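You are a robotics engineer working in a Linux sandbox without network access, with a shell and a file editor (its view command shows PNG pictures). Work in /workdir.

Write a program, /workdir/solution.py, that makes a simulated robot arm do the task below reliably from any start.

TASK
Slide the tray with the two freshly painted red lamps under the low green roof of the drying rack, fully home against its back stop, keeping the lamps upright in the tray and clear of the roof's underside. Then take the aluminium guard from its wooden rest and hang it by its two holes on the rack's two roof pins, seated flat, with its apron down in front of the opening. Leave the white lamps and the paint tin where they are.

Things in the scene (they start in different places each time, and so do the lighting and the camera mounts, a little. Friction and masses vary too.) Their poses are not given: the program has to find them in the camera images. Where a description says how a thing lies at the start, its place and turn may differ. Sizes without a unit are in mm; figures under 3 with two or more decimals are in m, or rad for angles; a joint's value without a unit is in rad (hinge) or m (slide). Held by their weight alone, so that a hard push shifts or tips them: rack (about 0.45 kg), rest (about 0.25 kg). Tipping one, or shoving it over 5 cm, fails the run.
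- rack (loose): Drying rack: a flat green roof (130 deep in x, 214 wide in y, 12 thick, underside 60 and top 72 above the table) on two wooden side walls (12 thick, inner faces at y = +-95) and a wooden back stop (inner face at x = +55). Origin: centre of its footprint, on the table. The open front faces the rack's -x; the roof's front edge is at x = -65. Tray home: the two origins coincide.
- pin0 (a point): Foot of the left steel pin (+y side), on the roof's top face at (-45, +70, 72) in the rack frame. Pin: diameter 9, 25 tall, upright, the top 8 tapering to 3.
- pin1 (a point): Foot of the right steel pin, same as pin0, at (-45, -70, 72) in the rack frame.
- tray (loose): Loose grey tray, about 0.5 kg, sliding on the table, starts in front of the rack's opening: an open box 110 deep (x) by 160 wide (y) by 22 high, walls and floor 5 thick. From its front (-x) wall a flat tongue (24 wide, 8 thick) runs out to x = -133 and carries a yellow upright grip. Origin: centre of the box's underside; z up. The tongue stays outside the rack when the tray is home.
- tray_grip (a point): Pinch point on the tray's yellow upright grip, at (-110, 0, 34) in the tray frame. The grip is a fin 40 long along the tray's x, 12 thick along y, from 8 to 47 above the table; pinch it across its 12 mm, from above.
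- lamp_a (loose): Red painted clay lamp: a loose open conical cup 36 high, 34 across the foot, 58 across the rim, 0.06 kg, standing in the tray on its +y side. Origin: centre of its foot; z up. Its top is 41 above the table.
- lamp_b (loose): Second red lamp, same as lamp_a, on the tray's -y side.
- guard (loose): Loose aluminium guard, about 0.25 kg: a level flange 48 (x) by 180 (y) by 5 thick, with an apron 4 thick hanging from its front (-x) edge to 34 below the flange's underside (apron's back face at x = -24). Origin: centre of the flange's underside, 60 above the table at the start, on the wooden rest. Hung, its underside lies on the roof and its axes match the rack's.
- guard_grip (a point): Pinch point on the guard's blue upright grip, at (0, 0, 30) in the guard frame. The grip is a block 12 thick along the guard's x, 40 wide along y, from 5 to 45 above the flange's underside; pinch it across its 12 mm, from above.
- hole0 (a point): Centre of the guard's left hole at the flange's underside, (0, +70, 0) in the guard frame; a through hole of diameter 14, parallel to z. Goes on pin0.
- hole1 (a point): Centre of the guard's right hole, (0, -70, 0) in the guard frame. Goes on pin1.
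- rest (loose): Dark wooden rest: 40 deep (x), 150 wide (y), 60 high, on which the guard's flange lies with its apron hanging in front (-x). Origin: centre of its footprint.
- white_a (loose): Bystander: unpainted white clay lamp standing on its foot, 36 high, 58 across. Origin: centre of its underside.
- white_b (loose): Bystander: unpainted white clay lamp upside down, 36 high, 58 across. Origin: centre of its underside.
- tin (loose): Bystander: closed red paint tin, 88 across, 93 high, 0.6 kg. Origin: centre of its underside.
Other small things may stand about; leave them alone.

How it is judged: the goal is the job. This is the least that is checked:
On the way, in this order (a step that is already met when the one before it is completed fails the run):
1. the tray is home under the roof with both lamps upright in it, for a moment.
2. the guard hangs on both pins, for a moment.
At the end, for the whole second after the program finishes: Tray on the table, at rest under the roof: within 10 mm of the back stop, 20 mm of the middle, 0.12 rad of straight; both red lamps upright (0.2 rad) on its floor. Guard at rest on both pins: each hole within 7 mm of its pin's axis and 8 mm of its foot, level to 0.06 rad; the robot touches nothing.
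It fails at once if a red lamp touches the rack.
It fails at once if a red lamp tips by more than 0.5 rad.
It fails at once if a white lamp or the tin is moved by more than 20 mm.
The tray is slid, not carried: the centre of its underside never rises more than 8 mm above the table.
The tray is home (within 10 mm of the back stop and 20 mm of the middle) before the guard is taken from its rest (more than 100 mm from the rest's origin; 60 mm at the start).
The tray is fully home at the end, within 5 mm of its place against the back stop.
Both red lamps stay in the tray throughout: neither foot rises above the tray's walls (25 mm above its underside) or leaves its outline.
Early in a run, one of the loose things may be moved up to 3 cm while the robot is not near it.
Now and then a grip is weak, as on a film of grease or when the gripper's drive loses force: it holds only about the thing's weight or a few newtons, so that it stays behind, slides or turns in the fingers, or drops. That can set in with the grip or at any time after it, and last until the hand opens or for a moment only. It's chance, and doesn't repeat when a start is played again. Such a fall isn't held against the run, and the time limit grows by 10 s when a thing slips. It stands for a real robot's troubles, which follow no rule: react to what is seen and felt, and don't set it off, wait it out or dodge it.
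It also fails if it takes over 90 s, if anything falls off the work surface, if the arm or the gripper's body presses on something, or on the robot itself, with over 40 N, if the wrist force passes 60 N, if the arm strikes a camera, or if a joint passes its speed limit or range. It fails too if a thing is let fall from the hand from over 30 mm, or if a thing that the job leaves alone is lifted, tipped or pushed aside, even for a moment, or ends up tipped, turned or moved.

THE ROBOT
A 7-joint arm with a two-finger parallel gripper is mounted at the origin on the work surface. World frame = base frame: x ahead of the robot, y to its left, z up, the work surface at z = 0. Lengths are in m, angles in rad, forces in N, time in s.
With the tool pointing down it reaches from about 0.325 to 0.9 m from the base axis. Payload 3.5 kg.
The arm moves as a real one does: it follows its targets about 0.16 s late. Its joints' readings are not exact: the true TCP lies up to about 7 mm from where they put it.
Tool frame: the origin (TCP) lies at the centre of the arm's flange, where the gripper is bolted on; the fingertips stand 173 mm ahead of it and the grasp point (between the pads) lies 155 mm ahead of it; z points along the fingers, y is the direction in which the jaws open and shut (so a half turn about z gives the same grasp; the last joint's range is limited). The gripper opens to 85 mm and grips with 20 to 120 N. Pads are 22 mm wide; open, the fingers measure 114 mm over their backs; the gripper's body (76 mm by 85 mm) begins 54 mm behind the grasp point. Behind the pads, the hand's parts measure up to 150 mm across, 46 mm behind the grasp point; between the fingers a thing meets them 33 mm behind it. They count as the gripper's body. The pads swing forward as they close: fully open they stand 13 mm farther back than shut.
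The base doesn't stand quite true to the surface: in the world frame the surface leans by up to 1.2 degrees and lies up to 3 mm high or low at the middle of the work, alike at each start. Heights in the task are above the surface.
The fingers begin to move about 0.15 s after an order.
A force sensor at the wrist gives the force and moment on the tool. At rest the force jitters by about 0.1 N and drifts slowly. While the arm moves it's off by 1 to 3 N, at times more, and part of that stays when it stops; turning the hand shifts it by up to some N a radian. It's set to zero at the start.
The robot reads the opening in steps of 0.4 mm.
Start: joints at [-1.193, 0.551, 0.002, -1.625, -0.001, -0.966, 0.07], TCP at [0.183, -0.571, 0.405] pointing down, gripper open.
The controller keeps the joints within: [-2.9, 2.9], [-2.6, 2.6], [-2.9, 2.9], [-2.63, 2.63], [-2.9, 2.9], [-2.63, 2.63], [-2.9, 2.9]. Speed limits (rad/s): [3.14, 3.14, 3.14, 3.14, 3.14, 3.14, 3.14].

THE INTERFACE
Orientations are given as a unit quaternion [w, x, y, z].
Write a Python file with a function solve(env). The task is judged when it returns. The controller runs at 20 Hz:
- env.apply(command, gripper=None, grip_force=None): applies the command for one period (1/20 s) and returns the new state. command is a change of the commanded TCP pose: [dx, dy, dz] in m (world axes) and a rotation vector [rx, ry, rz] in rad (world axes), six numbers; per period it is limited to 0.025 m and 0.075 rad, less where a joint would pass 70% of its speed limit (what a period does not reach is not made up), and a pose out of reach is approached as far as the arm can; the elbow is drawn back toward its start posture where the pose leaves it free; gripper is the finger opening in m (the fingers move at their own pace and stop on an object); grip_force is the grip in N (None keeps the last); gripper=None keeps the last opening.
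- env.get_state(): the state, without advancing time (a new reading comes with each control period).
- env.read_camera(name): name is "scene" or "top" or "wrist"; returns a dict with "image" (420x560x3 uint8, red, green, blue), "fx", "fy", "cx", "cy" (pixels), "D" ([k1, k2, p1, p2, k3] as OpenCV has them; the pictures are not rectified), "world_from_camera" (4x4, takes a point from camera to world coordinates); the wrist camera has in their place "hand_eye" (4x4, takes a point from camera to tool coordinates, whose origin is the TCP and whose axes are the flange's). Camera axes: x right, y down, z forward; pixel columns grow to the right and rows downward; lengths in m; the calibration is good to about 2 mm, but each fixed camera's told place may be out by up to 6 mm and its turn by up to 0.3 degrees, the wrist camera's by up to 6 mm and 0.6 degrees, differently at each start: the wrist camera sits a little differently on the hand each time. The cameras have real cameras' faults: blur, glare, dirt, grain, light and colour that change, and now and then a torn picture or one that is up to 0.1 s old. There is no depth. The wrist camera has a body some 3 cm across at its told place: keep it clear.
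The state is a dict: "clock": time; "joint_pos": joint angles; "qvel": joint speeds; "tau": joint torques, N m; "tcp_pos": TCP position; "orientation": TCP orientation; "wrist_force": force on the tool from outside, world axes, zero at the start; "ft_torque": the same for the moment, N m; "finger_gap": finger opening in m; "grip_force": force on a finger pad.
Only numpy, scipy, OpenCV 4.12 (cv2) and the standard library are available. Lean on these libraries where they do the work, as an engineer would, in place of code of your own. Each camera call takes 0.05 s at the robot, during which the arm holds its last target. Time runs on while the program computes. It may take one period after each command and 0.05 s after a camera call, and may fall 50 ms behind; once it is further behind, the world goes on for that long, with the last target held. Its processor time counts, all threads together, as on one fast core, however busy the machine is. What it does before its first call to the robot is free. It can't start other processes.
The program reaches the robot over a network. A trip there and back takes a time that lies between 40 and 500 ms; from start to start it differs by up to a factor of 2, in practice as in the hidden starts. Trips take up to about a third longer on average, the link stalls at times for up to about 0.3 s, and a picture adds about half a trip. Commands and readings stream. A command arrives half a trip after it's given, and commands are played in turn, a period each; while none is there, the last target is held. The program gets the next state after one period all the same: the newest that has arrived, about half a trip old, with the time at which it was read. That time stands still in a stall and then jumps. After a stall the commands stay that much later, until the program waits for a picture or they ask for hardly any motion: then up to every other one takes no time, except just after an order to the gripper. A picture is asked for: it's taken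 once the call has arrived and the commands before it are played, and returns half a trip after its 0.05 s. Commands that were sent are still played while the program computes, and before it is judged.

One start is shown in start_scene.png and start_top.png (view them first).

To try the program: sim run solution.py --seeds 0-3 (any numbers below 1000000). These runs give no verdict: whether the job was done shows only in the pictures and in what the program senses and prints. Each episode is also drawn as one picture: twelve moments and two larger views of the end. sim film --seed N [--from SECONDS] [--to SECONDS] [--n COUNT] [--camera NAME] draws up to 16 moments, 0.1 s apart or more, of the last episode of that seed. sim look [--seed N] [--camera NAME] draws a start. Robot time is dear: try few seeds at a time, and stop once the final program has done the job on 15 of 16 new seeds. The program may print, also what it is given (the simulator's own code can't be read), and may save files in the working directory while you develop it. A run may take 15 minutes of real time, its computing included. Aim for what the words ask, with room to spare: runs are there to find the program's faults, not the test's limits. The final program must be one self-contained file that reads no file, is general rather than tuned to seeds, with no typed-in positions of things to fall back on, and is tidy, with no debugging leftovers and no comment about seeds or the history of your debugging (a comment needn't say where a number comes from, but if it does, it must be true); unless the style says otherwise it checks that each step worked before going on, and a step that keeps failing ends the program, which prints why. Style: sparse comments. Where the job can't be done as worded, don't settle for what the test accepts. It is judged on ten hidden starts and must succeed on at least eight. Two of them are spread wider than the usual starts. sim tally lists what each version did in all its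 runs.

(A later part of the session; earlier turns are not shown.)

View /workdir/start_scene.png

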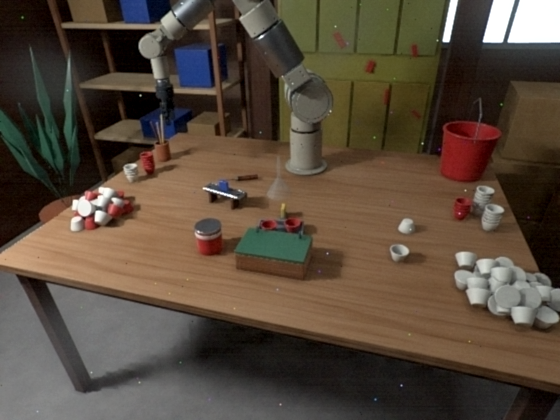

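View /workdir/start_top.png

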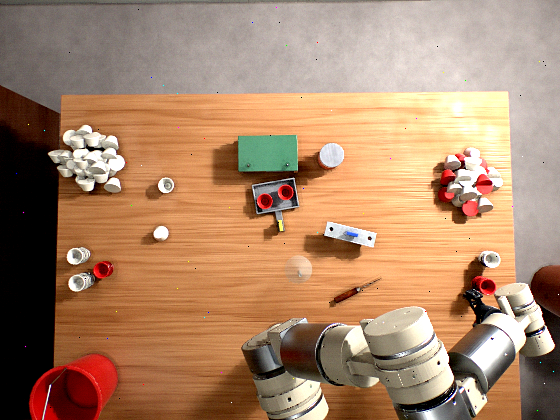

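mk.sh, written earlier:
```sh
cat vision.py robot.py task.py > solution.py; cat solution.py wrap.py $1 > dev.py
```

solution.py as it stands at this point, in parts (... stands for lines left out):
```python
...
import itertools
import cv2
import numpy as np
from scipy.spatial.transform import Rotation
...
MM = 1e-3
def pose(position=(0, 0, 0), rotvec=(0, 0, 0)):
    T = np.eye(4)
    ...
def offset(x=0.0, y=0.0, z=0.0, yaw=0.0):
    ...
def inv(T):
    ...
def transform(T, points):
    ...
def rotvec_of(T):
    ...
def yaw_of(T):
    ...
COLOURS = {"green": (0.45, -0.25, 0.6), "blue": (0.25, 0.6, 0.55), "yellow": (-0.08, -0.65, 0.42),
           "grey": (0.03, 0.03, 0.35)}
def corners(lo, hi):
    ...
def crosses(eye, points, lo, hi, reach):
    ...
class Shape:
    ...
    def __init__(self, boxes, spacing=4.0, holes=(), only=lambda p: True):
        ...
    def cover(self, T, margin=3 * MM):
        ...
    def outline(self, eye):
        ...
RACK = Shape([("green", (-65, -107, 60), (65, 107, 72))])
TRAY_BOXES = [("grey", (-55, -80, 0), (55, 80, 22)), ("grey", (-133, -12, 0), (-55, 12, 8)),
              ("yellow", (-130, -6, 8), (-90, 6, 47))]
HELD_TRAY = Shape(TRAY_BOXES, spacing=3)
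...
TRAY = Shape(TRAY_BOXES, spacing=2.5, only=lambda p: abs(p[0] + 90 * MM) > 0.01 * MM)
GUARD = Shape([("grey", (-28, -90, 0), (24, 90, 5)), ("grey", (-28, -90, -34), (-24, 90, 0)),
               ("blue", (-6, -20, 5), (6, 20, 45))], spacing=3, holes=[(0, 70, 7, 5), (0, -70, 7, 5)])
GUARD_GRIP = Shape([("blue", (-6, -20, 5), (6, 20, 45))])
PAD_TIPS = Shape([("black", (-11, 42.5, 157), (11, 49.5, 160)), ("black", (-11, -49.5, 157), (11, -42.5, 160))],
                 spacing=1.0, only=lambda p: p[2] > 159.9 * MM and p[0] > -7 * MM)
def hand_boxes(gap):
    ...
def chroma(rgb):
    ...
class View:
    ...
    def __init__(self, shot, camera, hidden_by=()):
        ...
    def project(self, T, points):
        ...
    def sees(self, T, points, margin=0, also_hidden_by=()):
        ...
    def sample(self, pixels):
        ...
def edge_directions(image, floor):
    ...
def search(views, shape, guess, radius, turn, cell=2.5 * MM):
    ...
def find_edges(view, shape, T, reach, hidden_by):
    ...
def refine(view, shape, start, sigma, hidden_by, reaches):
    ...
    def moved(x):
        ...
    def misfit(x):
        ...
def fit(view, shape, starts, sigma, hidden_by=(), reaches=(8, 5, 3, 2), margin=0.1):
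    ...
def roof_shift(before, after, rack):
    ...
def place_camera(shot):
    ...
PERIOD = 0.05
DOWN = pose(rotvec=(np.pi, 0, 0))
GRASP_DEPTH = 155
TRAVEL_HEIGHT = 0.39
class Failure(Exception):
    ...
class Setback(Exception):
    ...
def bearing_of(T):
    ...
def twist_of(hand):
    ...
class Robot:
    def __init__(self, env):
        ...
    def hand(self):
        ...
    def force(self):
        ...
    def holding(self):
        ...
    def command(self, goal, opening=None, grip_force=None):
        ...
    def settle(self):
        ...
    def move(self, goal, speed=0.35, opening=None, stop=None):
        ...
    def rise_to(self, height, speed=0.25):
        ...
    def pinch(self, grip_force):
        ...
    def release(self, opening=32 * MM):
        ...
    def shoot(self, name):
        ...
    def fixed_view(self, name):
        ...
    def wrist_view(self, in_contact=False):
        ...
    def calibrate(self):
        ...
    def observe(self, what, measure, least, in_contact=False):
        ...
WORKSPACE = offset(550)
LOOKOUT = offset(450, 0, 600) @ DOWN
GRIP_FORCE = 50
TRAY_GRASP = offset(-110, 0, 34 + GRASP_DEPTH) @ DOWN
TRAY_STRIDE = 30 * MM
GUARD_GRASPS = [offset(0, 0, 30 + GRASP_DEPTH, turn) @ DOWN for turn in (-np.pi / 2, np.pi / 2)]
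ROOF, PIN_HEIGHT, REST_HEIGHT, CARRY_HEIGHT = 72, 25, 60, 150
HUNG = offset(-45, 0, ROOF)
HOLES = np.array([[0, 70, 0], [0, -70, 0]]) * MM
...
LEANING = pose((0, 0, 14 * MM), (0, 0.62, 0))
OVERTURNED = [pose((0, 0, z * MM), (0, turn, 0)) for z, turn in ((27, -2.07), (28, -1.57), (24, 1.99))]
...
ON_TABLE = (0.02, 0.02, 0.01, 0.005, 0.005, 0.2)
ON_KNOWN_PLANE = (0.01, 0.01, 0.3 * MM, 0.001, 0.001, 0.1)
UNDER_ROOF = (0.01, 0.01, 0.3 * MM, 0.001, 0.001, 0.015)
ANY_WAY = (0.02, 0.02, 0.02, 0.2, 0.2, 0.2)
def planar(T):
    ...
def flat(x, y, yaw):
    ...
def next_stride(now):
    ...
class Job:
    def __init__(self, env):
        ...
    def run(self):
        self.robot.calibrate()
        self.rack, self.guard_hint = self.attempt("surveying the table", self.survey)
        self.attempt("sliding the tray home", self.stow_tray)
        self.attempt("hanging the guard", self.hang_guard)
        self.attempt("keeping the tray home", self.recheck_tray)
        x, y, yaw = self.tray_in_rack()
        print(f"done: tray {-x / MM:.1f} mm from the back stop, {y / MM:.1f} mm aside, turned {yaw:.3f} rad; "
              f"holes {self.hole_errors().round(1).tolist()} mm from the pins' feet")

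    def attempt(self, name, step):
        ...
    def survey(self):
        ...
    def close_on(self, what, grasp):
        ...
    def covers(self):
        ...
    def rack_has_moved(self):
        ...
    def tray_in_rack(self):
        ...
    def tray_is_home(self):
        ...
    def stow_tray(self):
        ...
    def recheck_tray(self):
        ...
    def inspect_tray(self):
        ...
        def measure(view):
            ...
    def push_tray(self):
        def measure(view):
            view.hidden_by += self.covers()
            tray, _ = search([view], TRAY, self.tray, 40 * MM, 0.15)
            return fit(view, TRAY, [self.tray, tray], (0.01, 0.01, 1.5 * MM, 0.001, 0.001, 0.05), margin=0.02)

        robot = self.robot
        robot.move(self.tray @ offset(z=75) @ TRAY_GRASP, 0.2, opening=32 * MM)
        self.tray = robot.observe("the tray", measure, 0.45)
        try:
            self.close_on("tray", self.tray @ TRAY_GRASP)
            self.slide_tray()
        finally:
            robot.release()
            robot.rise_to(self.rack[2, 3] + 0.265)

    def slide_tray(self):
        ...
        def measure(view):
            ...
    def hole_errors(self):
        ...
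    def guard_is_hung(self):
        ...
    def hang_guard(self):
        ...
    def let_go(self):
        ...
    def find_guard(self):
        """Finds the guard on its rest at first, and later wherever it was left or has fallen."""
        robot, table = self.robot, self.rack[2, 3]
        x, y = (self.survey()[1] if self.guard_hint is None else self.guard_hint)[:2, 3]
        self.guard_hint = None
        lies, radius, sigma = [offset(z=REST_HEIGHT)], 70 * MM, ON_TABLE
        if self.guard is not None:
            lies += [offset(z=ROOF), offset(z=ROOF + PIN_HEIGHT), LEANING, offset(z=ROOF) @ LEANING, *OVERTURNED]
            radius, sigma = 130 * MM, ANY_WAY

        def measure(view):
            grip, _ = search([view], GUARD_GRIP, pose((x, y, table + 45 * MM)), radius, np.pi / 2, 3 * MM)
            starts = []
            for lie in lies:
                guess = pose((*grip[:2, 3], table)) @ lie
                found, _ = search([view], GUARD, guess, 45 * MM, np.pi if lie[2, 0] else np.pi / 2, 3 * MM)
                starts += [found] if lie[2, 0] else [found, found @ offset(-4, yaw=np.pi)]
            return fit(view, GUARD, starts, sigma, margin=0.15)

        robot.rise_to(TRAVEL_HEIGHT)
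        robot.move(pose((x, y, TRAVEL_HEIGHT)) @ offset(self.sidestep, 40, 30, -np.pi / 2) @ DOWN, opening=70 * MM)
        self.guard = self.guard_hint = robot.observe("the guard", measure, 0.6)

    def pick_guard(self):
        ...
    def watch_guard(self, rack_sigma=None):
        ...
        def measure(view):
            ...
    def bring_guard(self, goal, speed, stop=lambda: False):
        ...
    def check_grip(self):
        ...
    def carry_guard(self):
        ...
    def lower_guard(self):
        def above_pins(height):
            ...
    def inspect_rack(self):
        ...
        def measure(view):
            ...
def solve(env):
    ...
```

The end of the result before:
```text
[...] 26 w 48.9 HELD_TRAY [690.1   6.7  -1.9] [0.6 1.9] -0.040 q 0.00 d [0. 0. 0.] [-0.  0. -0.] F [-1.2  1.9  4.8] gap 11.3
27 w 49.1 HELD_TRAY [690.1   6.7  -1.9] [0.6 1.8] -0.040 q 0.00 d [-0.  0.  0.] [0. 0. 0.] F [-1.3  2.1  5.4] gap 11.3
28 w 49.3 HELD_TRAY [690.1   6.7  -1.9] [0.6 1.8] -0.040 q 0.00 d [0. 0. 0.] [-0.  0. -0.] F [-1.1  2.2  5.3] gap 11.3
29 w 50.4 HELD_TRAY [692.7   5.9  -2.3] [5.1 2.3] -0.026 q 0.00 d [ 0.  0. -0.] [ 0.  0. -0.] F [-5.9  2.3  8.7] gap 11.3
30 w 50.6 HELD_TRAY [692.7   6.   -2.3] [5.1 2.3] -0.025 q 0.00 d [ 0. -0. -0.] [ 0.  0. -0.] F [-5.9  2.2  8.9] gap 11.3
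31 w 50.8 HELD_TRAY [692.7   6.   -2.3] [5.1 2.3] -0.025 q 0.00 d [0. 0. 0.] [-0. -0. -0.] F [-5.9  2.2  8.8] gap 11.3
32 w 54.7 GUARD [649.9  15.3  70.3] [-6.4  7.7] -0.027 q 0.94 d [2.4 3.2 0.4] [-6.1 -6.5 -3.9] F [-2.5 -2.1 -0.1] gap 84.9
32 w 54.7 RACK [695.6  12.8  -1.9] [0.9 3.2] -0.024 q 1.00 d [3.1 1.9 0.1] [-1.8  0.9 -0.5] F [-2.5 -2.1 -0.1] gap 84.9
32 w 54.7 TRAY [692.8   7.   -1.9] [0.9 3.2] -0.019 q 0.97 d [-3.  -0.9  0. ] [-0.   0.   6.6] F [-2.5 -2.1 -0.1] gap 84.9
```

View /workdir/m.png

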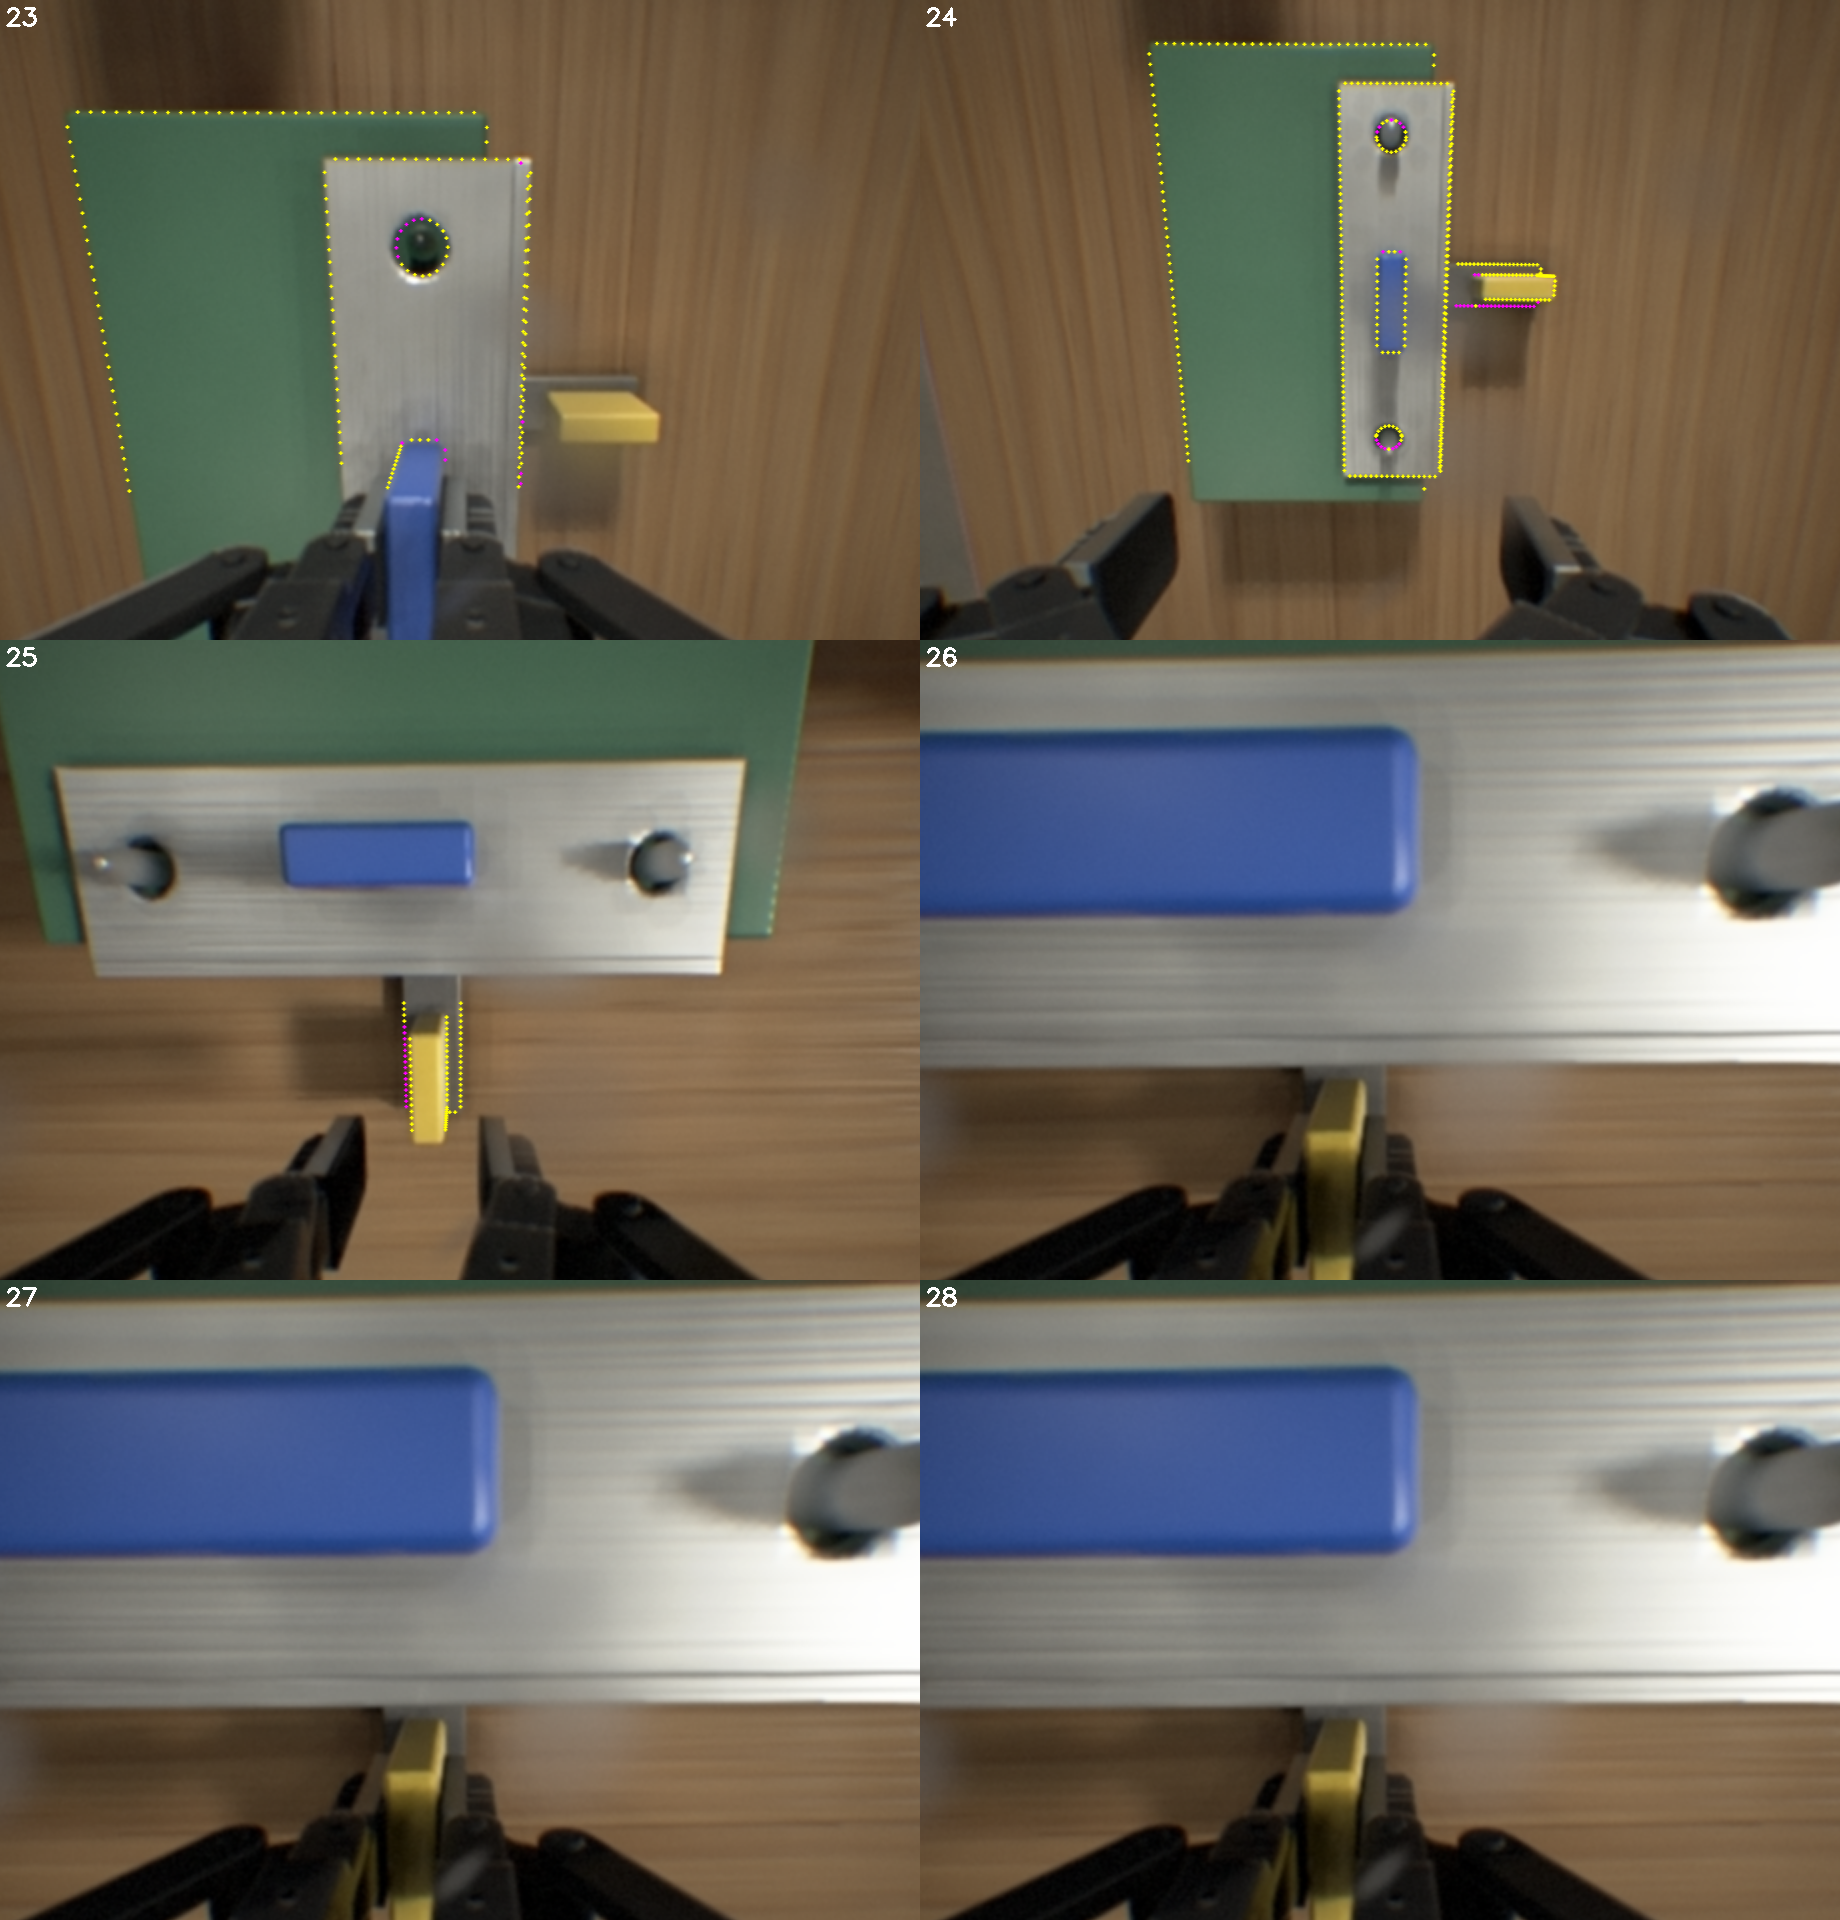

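```bash
cd /workdir; python3 - <<'E'
def sub(f,R):
    s=open(f).read()
    for a,b in R:
        assert a in s,a
        s=s.replace(a,b)
    open(f,'w').write(s)
sub('task.py',[
('''        self.tray = robot.observe("the tray", measure, 0.45)
''','''        before, self.tray = self.tray, robot.observe("the tray", measure, 0.45)
        if self.guard is not None:
            # The hung guard hides the roof's edge, so the rack is placed by where it was seen from the tray.
            self.rack = self.tray @ inv(before) @ self.rack
'''),
("lies, radius, sigma = [offset(z=REST_HEIGHT)], 70 * MM, ON_TABLE","lies, radius, sigma, least = [offset(z=REST_HEIGHT)], 70 * MM, ON_TABLE, 0.55"),
("radius, sigma = 130 * MM, ANY_WAY","radius, sigma, least = 130 * MM, ANY_WAY, 0.72"),
('robot.observe("the guard", measure, 0.6)','robot.observe("the guard", measure, least)'),
('''                found, _ = search([view], GUARD, guess, 45 * MM, np.pi if lie[2, 0] else np.pi / 2, 3 * MM)
                starts += [found] if lie[2, 0] else [found, found @ offset(-4, yaw=np.pi)]
''','''                level = lie[2, 2] > 0.99
                found, _ = search([view], GUARD, guess, 45 * MM, np.pi / 2 if level else np.pi, 3 * MM)
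                starts += [found, found @ offset(-4, yaw=np.pi)] if level else [found]
'''),
('''        print(f"done: tray {-x / MM:.1f} mm from the back stop, {y / MM:.1f} mm aside, turned {yaw:.3f} rad; "''','''        print(f"done: tray ({x / MM:.1f}, {y / MM:.1f}) mm and {yaw:.3f} rad from home; "'''),
])
E
sh mk.sh; cat solution.py; awk 'length>120' solution.py; python3 -m pyflakes solution.py 2>&1 | head
```

```text
"""Slide the tray of painted lamps into the drying rack, then hang the guard on the rack's pins."""
import itertools

import cv2
import numpy as np
from scipy.spatial.transform import Rotation

cv2.setNumThreads(1)
MM = 1e-3


# ---------------------------------------------------------------- poses

def pose(position=(0, 0, 0), rotvec=(0, 0, 0)):
    T = np.eye(4)
    T[:3, :3] = cv2.Rodrigues(np.array(rotvec, float))[0]
    T[:3, 3] = position
    return T


def offset(x=0.0, y=0.0, z=0.0, yaw=0.0):
    """A pose from millimetres and a turn about z."""
    return pose(np.array([x, y, z]) * MM, (0, 0, yaw))


def inv(T):
    return np.linalg.inv(T)


def transform(T, points):
    return points @ T[:3, :3].T + T[:3, 3]


def rotvec_of(T):
    return Rotation.from_matrix(T[:3, :3]).as_rotvec()


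def yaw_of(T):
    return np.arctan2(T[1, 0], T[0, 0])


# ---------------------------------------------------------------- shapes

# Colours as (log G/R, log B/G), and how far from that a pixel may stray.
COLOURS = {"green": (0.45, -0.25, 0.6), "blue": (0.25, 0.6, 0.55), "yellow": (-0.08, -0.65, 0.42),
           "grey": (0.03, 0.03, 0.35)}


def corners(lo, hi):
    return np.array(list(itertools.product(*zip(lo, hi))))


def crosses(eye, points, lo, hi, reach):
    """Which rays from the eye through the points meet the box, within `reach` times their length."""
    ray = points - eye + 1e-12
    a, b = (lo - eye) / ray, (hi - eye) / ray
    enter, leave = np.minimum(a, b).max(1), np.maximum(a, b).min(1)
    return (enter < leave) & (enter < reach) & (leave > 0)


class Shape:
    """Coloured boxes (in mm), with points sampled along their edges and round their holes."""

    def __init__(self, boxes, spacing=4.0, holes=(), only=lambda p: True):
        self.boxes = [(colour, np.array(lo) * MM, np.array(hi) * MM) for colour, lo, hi in boxes]
        rows, axes = [], np.eye(3)
        for colour, lo, hi in self.boxes:
            for k, side_i, side_j in itertools.product(range(3), (-1, 1), (-1, 1)):
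                i, j = (k + 1) % 3, (k + 2) % 3
                count = int((hi[k] - lo[k]) / (spacing * MM))
                for along in np.linspace(lo[k], hi[k], count + 2)[1:-1]:
                    p = np.empty(3)
                    p[k], p[i], p[j] = along, (hi if side_i > 0 else lo)[i], (hi if side_j > 0 else lo)[j]
                    rows.append((p, side_i * axes[i], side_j * axes[j], colour, False))
        for (x, y, radius, thickness), angle in itertools.product(holes, np.arange(20) * np.pi / 10):
            out = np.array([np.cos(angle), np.sin(angle), 0])
            for z, face in ((thickness, axes[2]), (0, -axes[2])):
                rows.append(((np.array([x, y, z]) + radius * out) * MM, face, -out, "grey", True))
        rows = [row for row in rows if only(row[0])]
        self.points, self.face_a, self.face_b, self.colour, self.on_hole = map(np.array, zip(*rows))

    def cover(self, T, margin=3 * MM):
        """The shape at T as something that hides others, with a margin for its blurred border."""
        return T, [(colour, lo - margin, hi + margin) for colour, lo, hi in self.boxes]

    def outline(self, eye):
        """Indices of the edge points that bound a patch of colour when seen from the eye."""
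        sight = eye - self.points
        keep = ((sight * self.face_a).sum(1) > 0) != ((sight * self.face_b).sum(1) > 0)
        beside = self.points + 1.0 * MM * (self.face_a + self.face_b)
        for colour, lo, hi in self.boxes:
            reach = np.where(self.colour == colour, np.inf, 0.99)
            keep &= self.on_hole | ~crosses(eye, beside, lo, hi, reach)
        return np.flatnonzero(keep)


RACK = Shape([("green", (-65, -107, 60), (65, 107, 72))])
TRAY_BOXES = [("grey", (-55, -80, 0), (55, 80, 22)), ("grey", (-133, -12, 0), (-55, 12, 8)),
              ("yellow", (-130, -6, 8), (-90, 6, 47))]
HELD_TRAY = Shape(TRAY_BOXES, spacing=3)
# From above, the grip's end towards the box shows as a dim sliver that would mislead a fit.
TRAY = Shape(TRAY_BOXES, spacing=2.5, only=lambda p: abs(p[0] + 90 * MM) > 0.01 * MM)
GUARD = Shape([("grey", (-28, -90, 0), (24, 90, 5)), ("grey", (-28, -90, -34), (-24, 90, 0)),
               ("blue", (-6, -20, 5), (6, 20, 45))], spacing=3, holes=[(0, 70, 7, 5), (0, -70, 7, 5)])
GUARD_GRIP = Shape([("blue", (-6, -20, 5), (6, 20, 45))])
PAD_TIPS = Shape([("black", (-11, 42.5, 157), (11, 49.5, 160)), ("black", (-11, -49.5, 157), (11, -42.5, 160))],
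                 spacing=1.0, only=lambda p: p[2] > 159.9 * MM and p[0] > -7 * MM)


def hand_boxes(gap):
    """Generous boxes round the gripper, in the tool frame: it hides what lies behind them."""
    half = gap / MM / 2
    boxes = [((-14, half - 2, 100), (14, half + 18, 176)), ((-14, -half - 18, 100), (14, 2 - half, 176)),
             ((-23, -90, 60), (23, 90, 134))]
    return [(None, np.array(lo) * MM, np.array(hi) * MM) for lo, hi in boxes]


# ---------------------------------------------------------------- vision

def chroma(rgb):
    return np.diff(np.log(rgb + 8), axis=-1)


class View:
    """One picture, with where it was taken from."""

    def __init__(self, shot, camera, hidden_by=()):
        self.rgb = cv2.GaussianBlur(shot["image"].astype(np.float32), (0, 0), 0.7)
        self.focal, self.centre = np.array([shot["fx"], shot["fy"]]), np.array([shot["cx"], shot["cy"]])
        self.distortion, self.camera, self.hidden_by = shot["D"], camera, list(hidden_by)

    def project(self, T, points):
        p = transform(inv(self.camera) @ T, points)
        xy = p[:, :2] / np.maximum(p[:, 2:], 1e-3)
        r2 = np.minimum((xy ** 2).sum(1, keepdims=True), 4)
        k1, k2, _, _, k3 = self.distortion
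        return xy * (1 + r2 * (k1 + r2 * (k2 + r2 * k3))) * self.focal + self.centre

    def sees(self, T, points, margin=0, also_hidden_by=()):
        pixels = self.project(T, points)
        seen = ((pixels > margin) & (pixels < np.array(self.rgb.shape[1::-1]) - 1 - margin)).all(1)
        for frame, boxes in [*self.hidden_by, *also_hidden_by]:
            local, eye = transform(inv(frame) @ T, points), transform(inv(frame), self.camera[:3, 3])
            for _, lo, hi in boxes:
                seen &= ~crosses(eye, local, lo, hi, 1)
        return seen

    def sample(self, pixels):
        return cv2.remap(self.rgb, pixels.astype(np.float32), None, cv2.INTER_LINEAR,
                         borderMode=cv2.BORDER_REPLICATE)


def edge_directions(image, floor):
    """Cosine and sine of twice the local edge direction, fading out for slopes under `floor`."""
    dx, dy = (np.atleast_3d(cv2.Sobel(image, cv2.CV_32F, *order)) / 8 for order in ((1, 0), (0, 1)))
    xx, yy, xy = ((a * b).sum(-1) for a, b in ((dx, dx), (dy, dy), (dx, dy)))
    return np.dstack([xx - yy, 2 * xy]) / (xx + yy + floor ** 2)[..., None]


def search(views, shape, guess, radius, turn, cell=2.5 * MM):
    """Coarse pose and its score (about 1 at best): the shape's colour patches are matched against
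    plan views, over shifts of `guess` up to `radius` and turns about the vertical up to `turn`."""
    size = max(np.linalg.norm(corners(lo, hi), axis=1).max() for _, lo, hi in shape.boxes)
    border, pad, span = int(8 * MM / cell), int(size / cell) + 8, int(radius / cell)
    steps = int(turn * size / cell / 2.5)
    turned = [pose(rotvec=(0, 0, a)) @ pose(rotvec=rotvec_of(guess))
              for a in np.linspace(-turn, turn, 2 * steps + 1)]
    axis = np.arange(-pad - span, pad + span + 1) * cell
    grid = np.stack(np.meshgrid(axis, axis, [0.0]), -1).reshape(-1, 3)
    colours = {colour for colour, _, _ in shape.boxes}
    scores = np.zeros((len(turned), 2 * span + 1, 2 * span + 1), np.float32)
    for view, colour in itertools.product(views, colours):
        boxes = [corners(lo, hi) for c, lo, hi in shape.boxes if c == colour]
        height = transform(turned[0], boxes[0])[:, 2].mean()
        plane = pose(guess[:3, 3] + [0, 0, height])
        plan = view.sample(view.project(plane, grid).reshape(len(axis), len(axis), 2))
        *typical, spread = COLOURS[colour]
        likeness = np.clip(1.5 - 1.5 * np.linalg.norm(chroma(plan) - typical, axis=-1) / spread, 0, 1)
        seen = view.sees(plane, grid).reshape(likeness.shape)
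        cues = np.where(seen, likeness, 0.5)[..., None]
        if colour == "grey":  # glare greys the table too, so the outline counts as well
            cues = np.dstack([cues, edge_directions(np.log(plan + 30), 0.06) * seen[..., None]])
        sight = plane[:3, 3] - view.camera[:3, 3]
        for score, R in zip(scores, turned):
            inside = np.zeros((2 * pad + 1, 2 * pad + 1), np.uint8)
            for box in boxes:
                p = transform(R, box)
                flat = (p[:, :2] - np.outer(p[:, 2] - height, sight[:2] / sight[2])) / cell + pad
                cv2.fillConvexPoly(inside, cv2.convexHull(np.int32(flat * 16)), 1, shift=4)
            ring = cv2.dilate(inside, None, iterations=border) - inside
            band = inside - cv2.erode(inside, None, iterations=2 * border)
            outline = edge_directions(np.float32(inside), 0.1)
            template = np.dstack([band / band.sum() - ring / ring.sum(), 2 * outline / (outline ** 2).sum()])
            score += cv2.matchTemplate(np.float32(cues), np.float32(template[..., :cues.shape[2]]), cv2.TM_CCORR)
    k, row, column = np.unravel_index(scores.argmax(), scores.shape)
    found = pose(guess[:3, 3] + [(column - span) * cell, (row - span) * cell, 0]) @ turned[k]
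    return found, scores.max() / len(colours)


def find_edges(view, shape, T, reach, hidden_by):
    """For each visible outline point: the point, its outward normal in the picture, the colour edge
    found within `reach` pixels along that normal, and whether that edge is a clear one."""
    index = shape.outline(transform(inv(T), view.camera[:3, 3]))
    index = index[view.sees(T, shape.points[index], 6, hidden_by)]
    if len(index) < 12:
        return None
    points, a, b = shape.points[index], shape.face_a[index], shape.face_b[index]
    pixels = view.project(T, points)
    tangent = view.project(T, points + MM * np.cross(a, b)) - pixels
    tangent /= np.linalg.norm(tangent, axis=1, keepdims=True) + 1e-9
    normal = tangent[:, ::-1] * [1, -1]
    normal *= np.sign(((view.project(T, points + MM * (a + b)) - pixels) * normal).sum(1, keepdims=True))
    along = np.arange(-reach - 4, reach + 4.1, 0.5)
    line = pixels[:, None] + along[:, None] * normal[:, None]
    profile = sum(view.sample(line + side * tangent[:, None]) for side in (-1, 0, 1)) / 3

    hue, brightness = chroma(profile), np.log(profile.mean(-1) + 60)
    unlike = np.empty_like(brightness)
    for colour in set(shape.colour[index]):
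        rows = shape.colour[index] == colour
        if colour == "black":
            unlike[rows] = 4 * brightness[rows]
            continue
        # Glare bleaches colours, so the part's own hue and its contrast are taken from the picture.
        *typical, spread = COLOURS[colour]
        stray = np.linalg.norm(hue[rows] - typical, axis=-1)
        near = stray <= np.clip(np.quantile(stray, 0.25), 0.5 * spread, 1.1 * spread)
        own = np.median(hue[rows][near], axis=0) if near.any() else typical
        apart = np.linalg.norm(hue[rows] - own, axis=-1)
        unlike[rows] = np.minimum(apart / np.clip(apart[:, -1:], 0.15, spread), 1.2)
    rise = unlike[:, 12:-4] - unlike[:, 4:-12]
    rise += 0.22 * np.tanh(np.abs(brightness[:, 11:-5] - brightness[:, 5:-11]) / 0.05)
    at = (rise * (1 - 0.3 * (along[8:-8] / reach) ** 2)).argmax(1)
    rows = np.arange(len(index))
    clear = rise[rows, at] > 0.21

    # Hue picks the edge; the mixing of the colours on its two sides places it.
    # The roof's bevel is dark, so there only red against green counts.
    window = profile[rows[:, None], at[:, None] + np.arange(3, 14)]
    contrast = np.where((shape.colour[index] == "green")[:, None], [1, -1, 0], window[:, -1] - window[:, 0])
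    slope = np.maximum(np.einsum("nsc,nc->ns", np.diff(window, axis=1), contrast), 0) ** 3
    shift = along[at + 8] + slope @ np.arange(-2.25, 2.3, 0.5) / (slope.sum(1) + 1e-9)
    return points, normal, pixels + shift[:, None] * normal, clear


def refine(view, shape, start, sigma, hidden_by, reaches):
    """Robust Gauss-Newton fit of the outline to the edges. Returns the pose and which points agree."""
    def moved(x):
        return start @ pose(x[:3], x[3:])

    def misfit(x):
        return ((view.project(moved(x), points) - target) * normal).sum(1)

    x, stiffness = np.zeros(6), np.diag(np.array(sigma, float) ** -2)
    for reach in reaches:
        edges = find_edges(view, shape, moved(x), reach, hidden_by)
        if edges is None:
            return start, np.zeros(1, bool)
        points, normal, target, clear = edges
        residual = misfit(x)
        jacobian = np.stack([(misfit(x + 1e-5 * e) - residual) / 1e-5 for e in np.eye(6)], 1)
        for scale in (0.6, 0.4, 0.25, 0.25):
            weighted = jacobian.T * clear / (1 + (residual / (scale * reach)) ** 2) ** 2
            step = -np.linalg.solve(weighted @ jacobian + stiffness, weighted @ residual + stiffness @ x)
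            x, residual = x + step, residual + jacobian @ step
    return moved(x), clear & (np.abs(residual) < 1.2)


def fit(view, shape, starts, sigma, hidden_by=(), reaches=(8, 5, 3, 2), margin=0.1):
    """The best supported pose near any of the `starts`, and the share of its outline that agrees.
    `sigma` is how far it may move from its start, along and about the shape's own axes.
    The first start's pose stands unless another is better by `margin`."""
    fits = [refine(view, shape, start, sigma, hidden_by, reaches) for start in starts]
    support = np.array([agrees.sum() - 0.5 * (~agrees).sum() for _, agrees in fits])
    support[0] += margin * len(fits[0][1])
    found, agrees = fits[support.argmax()]
    return found, agrees.mean()


def roof_shift(before, after, rack):
    """By how many pixels the roof has moved between two pictures from one fixed camera."""
    reach = 14
    outline = before.project(rack, RACK.points)
    (u0, v0), (u1, v1) = np.maximum(outline.min(0) - 6, reach).astype(int), (outline.max(0) + 6).astype(int)
    was, now = (np.clip(chroma(view.rgb)[..., 0], 0.03, 0.3) for view in (before, after))
    match = cv2.matchTemplate(now[v0 - reach:v1 + reach, u0 - reach:u1 + reach], was[v0:v1, u0:u1],
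                              cv2.TM_CCOEFF_NORMED)
    _, best, _, place = cv2.minMaxLoc(match)
    return np.linalg.norm(np.array(place) - reach) if best > 0.8 else 0.0


def place_camera(shot):
    """The wrist camera's true place on the hand, from where it sees the open pads."""
    starts = [offset(x, y) for x in (0, -5, 5) for y in (0, -4, 4)]
    pads, agreement = fit(View(shot, shot["hand_eye"]), PAD_TIPS, starts, [10 * MM] * 3 + [1e-5] * 3, margin=0)
    return inv(pads) @ shot["hand_eye"], agreement


# ---------------------------------------------------------------- robot
< truncated lines 300-498 >
...st camera."""
        robot = self.robot
        views = [robot.fixed_view(name) for name in ("top", "scene")]
        robot.rise_to(TRAVEL_HEIGHT)
        robot.move(offset(y=self.sidestep) @ LOOKOUT, opening=70 * MM)
        robot.settle()
        views.append(robot.wrist_view())
        rack, rack_score = search(views, RACK, WORKSPACE, 0.5, np.pi / 2, 5 * MM)
        guard, guard_score = search(views, GUARD_GRIP, WORKSPACE @ offset(z=REST_HEIGHT), 0.55, np.pi / 2, 5 * MM)
        if rack_score < 0.3 or guard_score < 0.12:
            raise Setback("the cameras do not show the rack and the guard")
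        return rack, guard

    def close_on(self, what, grasp):
        robot, free = self.robot, self.robot.force
        robot.move(grasp @ offset(z=-42), 0.12)
        reached = robot.move(grasp, 0.04, stop=lambda: np.linalg.norm(robot.force - free) > 10)
        self.free_force = robot.settle()
        if not reached or np.linalg.norm(self.free_force - free) > 8:
            robot.move(robot.target @ offset(z=-45), 0.1)
            raise Setback(f"the fingers met something on the way to the {what}")
        if not robot.pinch(GRIP_FORCE):
            robot.release()
            raise Setback(f"the fingers missed the {what}'s grip")

    # The tray

    def covers(self):
        """What may hide the tray: the roof, and the guard once it is hung."""
        return [RACK.cover(self.rack)] + ([] if self.guard is None else [GUARD.cover(self.guard)])

    def rack_has_moved(self):
        return all(roof_shift(self.earlier_scene, self.robot.fixed_view("scene"), self.rack) > 1.9 for _ in range(2))

    def tray_in_rack(self):
        return planar(inv(self.rack) @ self.tray)

    def tray_is_home(self):
        x, y, yaw = self.tray_in_rack()
        return x > -3 * MM and abs(y) < 14 * MM and abs(yaw) < 0.08

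    def stow_tray(self):
        self.inspect_tray()
        if not self.tray_is_home():
            self.push_tray()
            self.inspect_tray()
        if not self.tray_is_home():
            raise Setback("the tray is not home")

    def recheck_tray(self):
        if not self.tray_is_home():
            self.push_tray()
            self.inspect_rack()
            if not self.guard_is_hung():
                raise Failure("the guard has come off its pins")
        if not self.tray_is_home():
            raise Setback("the tray is not home")

    def inspect_tray(self):
        """Measures the rack and the tray in one picture."""
        def measure(view):
            rack, _ = search([view], RACK, self.rack, 55 * MM, 0.3)
            rack, rack_agreement = fit(view, RACK, [rack], ON_TABLE)
            view.hidden_by.append(RACK.cover(rack))
            if self.tray is None:
                guesses = [search([view], TRAY, rack @ offset(-165), 115 * MM, 0.8)[0]]
            else:
                guesses = [self.tray, search([view], TRAY, self.tray, 45 * MM, 0.2 if outside > 50 else 0.03)[0]]
            starts = [rack @ flat(*planar(inv(rack) @ guess)) for guess in guesses]
            sigma = ON_KNOWN_PLANE if outside > 50 else UNDER_ROOF
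            tray, tray_agreement = fit(view, TRAY, starts, sigma, margin=0.02)
            return (rack, tray), min(rack_agreement, tray_agreement)

        outside = 160 if self.tray is None else -self.tray_in_rack()[0] / MM
        viewpoint = offset(-120 - 0.35 * outside, self.sidestep, 350 + 0.35 * outside)
        self.robot.move(self.rack @ viewpoint @ DOWN, opening=70 * MM)
        if outside > 100:
            self.earlier_scene = self.robot.fixed_view("scene")
        self.rack, self.tray = self.robot.observe("the rack or the tray", measure, 0.5)

    def push_tray(self):
        def measure(view):
            view.hidden_by += self.covers()
            tray, _ = search([view], TRAY, self.tray, 40 * MM, 0.15)
            return fit(view, TRAY, [self.tray, tray], (0.01, 0.01, 1.5 * MM, 0.001, 0.001, 0.05), margin=0.02)

        robot = self.robot
        robot.move(self.tray @ offset(z=75) @ TRAY_GRASP, 0.2, opening=32 * MM)
        before, self.tray = self.tray, robot.observe("the tray", measure, 0.45)
        if self.guard is not None:
            # The hung guard hides the roof's edge, so the rack is placed by where it was seen from the tray.
            self.rack = self.tray @ inv(before) @ self.rack
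        try:
            self.close_on("tray", self.tray @ TRAY_GRASP)
            self.slide_tray()
        finally:
            robot.release()
            robot.rise_to(self.rack[2, 3] + 0.265)

    def slide_tray(self):
        """Slides the tray home in short strides, checking after each that it has come along."""
        robot = self.robot
        in_hand = inv(robot.hand) @ self.tray

        def measure(view):
            if self.tray_in_rack()[0] > -25 * MM and self.guard is None:
                rack, agreement = fit(view, RACK, [self.rack @ offset(x) for x in (0, -4, 4, -8, 8)],
                                      (3 * MM, 0.1 * MM, 0.1 * MM, 1e-4, 1e-4, 0.02))
                if agreement > 0.6:
                    self.rack = rack
            view.hidden_by += self.covers()
            starts = [robot.hand @ in_hand @ offset(-lag) for lag in (0, -5, 5, 10, 15, 20, 25, 30)]
            sigma = (3 * MM, 3 * MM, 0.3 * MM, 0.001, 0.001, 0.03)
            unslipped = fit(view, HELD_TRAY, starts[:1], sigma)
            return unslipped if unslipped[1] > 0.8 else fit(view, HELD_TRAY, starts, sigma)

        pushes = 0
        for stride in range(18):
            try:
                self.tray = robot.observe("the held tray", measure, 0.4, in_contact=True)
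            except Setback:
                # Nearly home, the roof hides most of the tray; it is inspected after letting go.
                if self.tray_in_rack()[0] < -35 * MM:
                    raise
                self.tray = robot.hand @ in_hand
            in_hand, now = inv(robot.hand) @ self.tray, self.tray_in_rack()
            if stride == 0:
                first_in_hand = in_hand
            slip = inv(TRAY_GRASP) @ inv(in_hand) @ first_in_hand @ TRAY_GRASP
            if not robot.holding or np.hypot(*slip[:2, 3]) > 6 * MM:
                raise Setback("the tray slipped in the fingers")
            if pushes > 1 or (pushes and now[0] > -1.5 * MM):
                return
            if now[0] < -115 * MM and self.rack_has_moved():
                raise Setback("the rack has moved")

            goal = next_stride(now)
            pushes += goal[0] > 0
            # A light pressure keeps the tray on the table, whichever way that leans.
            ease = np.clip(0.06 * (robot.force[2] - self.free_force[2] - 2), -0.5, 1.0)
            change = self.rack @ offset(z=ease) @ flat(*goal) @ inv(flat(*now)) @ inv(self.rack)
            unhindered = robot.move(change @ robot.target, 0.012 if pushes else 0.045,
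                                    stop=lambda: np.linalg.norm(robot.force - self.free_force) > 30)
            self.tray = robot.target @ in_hand
            if not unhindered:
                raise Setback("the tray ran into something")
        raise Setback("the tray does not follow the hand")

    # The guard

    def hole_errors(self):
        """Each hole's offset from its pin's foot, in mm."""
        return (transform(inv(self.rack @ HUNG) @ self.guard, HOLES) - HOLES) / MM

    def guard_is_hung(self):
        errors = self.hole_errors()
        return np.hypot(errors[:, 0], errors[:, 1]).max() < 5.5 and errors[:, 2].max() < 8

    def hang_guard(self):
        if not self.robot.holding:
            self.find_guard()
            if not self.guard_is_hung():
                self.pick_guard()
        if self.robot.holding:
            self.carry_guard()
            self.lower_guard()
            self.let_go()
        self.inspect_rack()
        if not self.guard_is_hung():
            raise Setback("the guard is not seated on both pins")

    def let_go(self):
        self.guard_hint = self.guard
        self.robot.release()
        self.robot.move(self.robot.target @ offset(z=-45), 0.1)

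    def find_guard(self):
        """Finds the guard on its rest at first, and later wherever it was left or has fallen."""
        robot, table = self.robot, self.rack[2, 3]
        x, y = (self.survey()[1] if self.guard_hint is None else self.guard_hint)[:2, 3]
        self.guard_hint = None
        lies, radius, sigma, least = [offset(z=REST_HEIGHT)], 70 * MM, ON_TABLE, 0.55
        if self.guard is not None:
            lies += [offset(z=ROOF), offset(z=ROOF + PIN_HEIGHT), LEANING, offset(z=ROOF) @ LEANING, *OVERTURNED]
            radius, sigma, least = 130 * MM, ANY_WAY, 0.72

        def measure(view):
            grip, _ = search([view], GUARD_GRIP, pose((x, y, table + 45 * MM)), radius, np.pi / 2, 3 * MM)
            starts = []
            for lie in lies:
                guess = pose((*grip[:2, 3], table)) @ lie
                level = lie[2, 2] > 0.99
                found, _ = search([view], GUARD, guess, 45 * MM, np.pi / 2 if level else np.pi, 3 * MM)
                starts += [found, found @ offset(-4, yaw=np.pi)] if level else [found]
            return fit(view, GUARD, starts, sigma, margin=0.15)

        robot.rise_to(TRAVEL_HEIGHT)
        robot.move(pose((x, y, TRAVEL_HEIGHT)) @ offset(self.sidestep, 40, 30, -np.pi / 2) @ DOWN, opening=70 * MM)
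        self.guard = self.guard_hint = robot.observe("the guard", measure, least)

    def pick_guard(self):
        robot = self.robot
        if self.guard[2, 2] < np.cos(0.9):
            raise Failure("the guard has fallen over, and its grip cannot be pinched from above")
        twists = [max(abs(twist_of(T @ grasp)) for T in (self.guard, self.rack @ HUNG)) for grasp in GUARD_GRASPS]
        grasp = GUARD_GRASPS[0 if twists[0] < max(twists[1], 2.35) else 1]
        sigma = ANY_WAY
        if self.guard[2, 2] > np.cos(0.06):
            self.guard, sigma = pose(self.guard[:3, 3], (0, 0, yaw_of(self.guard))), ON_TABLE
        above = self.guard @ offset(z=70) @ grasp
        if abs(twist_of(above) - twist_of(robot.target)) > 1.2:
            robot.move(pose((0, 0, TRAVEL_HEIGHT - above[2, 3])) @ above)
        robot.move(above, 0.2, opening=34 * MM)
        self.guard = robot.observe("the guard", lambda view: fit(view, GUARD, [self.guard], sigma), 0.5)
        self.close_on("guard", self.guard @ grasp)
        self.guard_in_hand = inv(robot.hand) @ self.guard

        lying = self.guard
        self.bring_guard(offset(z=10) @ lying, 0.03)
        if self.watch_guard() > 4 * MM:
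            self.bring_guard(lying, 0.02)
            self.let_go()
            raise Setback("the guard slipped in the fingers as it was lifted")

    def watch_guard(self, rack_sigma=None):
        """Measures the guard in the hand and, if asked, the rack in the same picture.
        Returns how far the guard has slipped since it was last measured."""
        def measure(view):
            expected = robot.hand @ self.guard_in_hand
            starts = [expected @ offset(z=-drop) for drop in range(0, 33, 8)]
            guard, agreement = fit(view, GUARD, starts, (1 * MM, 5 * MM, 4 * MM, 0.15, 0.005, 0.02))
            slip = inv(expected) @ guard
            if np.linalg.norm(rotvec_of(slip)) < 0.05:
                guard, agreement = fit(view, GUARD, [expected @ pose(slip[:3, 3])],
                                       (1 * MM, 2 * MM, 2 * MM, 0.002, 0.002, 0.02), reaches=(3, 2))
            if rack_sigma is None:
                return (guard, self.rack), agreement
            rack, rack_agreement = fit(view, RACK, [self.rack], rack_sigma, [GUARD.cover(guard, 1.5 * MM)],
                                       reaches=(12, 8, 5, 3, 2))
            return (guard, rack), min(agreement, rack_agreement)

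        robot, before = self.robot, self.guard_in_hand
        try:
            guard, rack = robot.observe("the held guard", measure, 0.45)
        finally:
            self.check_grip()
        self.guard, self.rack = guard, rack
        self.guard_in_hand = inv(robot.hand) @ self.guard
        return np.linalg.norm((self.guard_in_hand - before)[:3, 3])

    def bring_guard(self, goal, speed, stop=lambda: False):
        robot = self.robot
        arrived = robot.move(goal @ inv(self.guard_in_hand), speed, stop=lambda: stop() or not robot.holding)
        self.check_grip()
        return arrived

    def check_grip(self):
        if not self.robot.holding:
            self.guard_hint = self.robot.hand @ self.guard_in_hand
            self.robot.release()
            raise Setback("the guard slipped out of the fingers")

    def carry_guard(self):
        guard = self.robot.target @ self.guard_in_hand
        self.bring_guard(offset(z=CARRY_HEIGHT - (inv(self.rack) @ guard)[2, 3] / MM) @ guard, 0.1)
        self.bring_guard(self.rack @ offset(0, 0, CARRY_HEIGHT), 0.18)
        self.watch_guard(ON_TABLE)

    def lower_guard(self):
        def above_pins(height):
            """Aims a little to the front, which keeps the apron off the roof's edge."""
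            return self.rack @ HUNG @ offset(-0.8, 0, height)

        robot = self.robot
        self.bring_guard(above_pins(CARRY_HEIGHT - ROOF), 0.08)
        self.bring_guard(above_pins(PIN_HEIGHT + 7), 0.06)
        self.watch_guard((2 * MM, 2 * MM, 0.3 * MM, 0.001, 0.001, 0.01))
        free = robot.force[2]
        for height, speed, limit in ((PIN_HEIGHT + 4, 0.02, 5), (14, 0.01, 5), (5, 0.02, 5), (-4, 0.003, 2.5)):
            if not self.bring_guard(above_pins(height), speed, stop=lambda: robot.force[2] - free > limit):
                break
        robot.settle()
        self.guard = robot.hand @ self.guard_in_hand
        height = self.hole_errors()[:, 2].mean()
        if height > 10:
            raise Setback(f"the guard stopped {height:.0f} mm above the roof")

    def inspect_rack(self):
        """Measures the rack, the guard on it and the tray under it in one picture."""
        def measure(view):
            guard, guard_agreement = fit(view, GUARD, [self.rack @ HUNG], (0.01, 0.01, 0.01, 0.01, 0.01, 0.05))
            rack, rack_agreement = fit(view, RACK, [self.rack], ON_TABLE, [GUARD.cover(guard)])
            view.hidden_by += [RACK.cover(rack), GUARD.cover(guard)]
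            starts = [rack @ flat(*self.tray_in_rack()) @ offset(-gap) for gap in (0, 6, 12, 18)]
            tray, tray_agreement = fit(view, TRAY, starts, UNDER_ROOF, margin=0.02)
            return (rack, guard, tray), min(guard_agreement, rack_agreement, tray_agreement)

        robot = self.robot
        turn = np.copysign(np.pi / 2, yaw_of(inv(self.rack) @ robot.target))
        robot.move(self.rack @ offset(self.sidestep - 45, 0, 385, turn) @ DOWN @ offset(-50, -15), 0.2, 85 * MM)
        self.rack, self.guard, self.tray = robot.observe("the hung guard", measure, 0.4)


def solve(env):
    try:
        Job(env).run()
    except Failure as failure:
        print("stopped:", failure)
```

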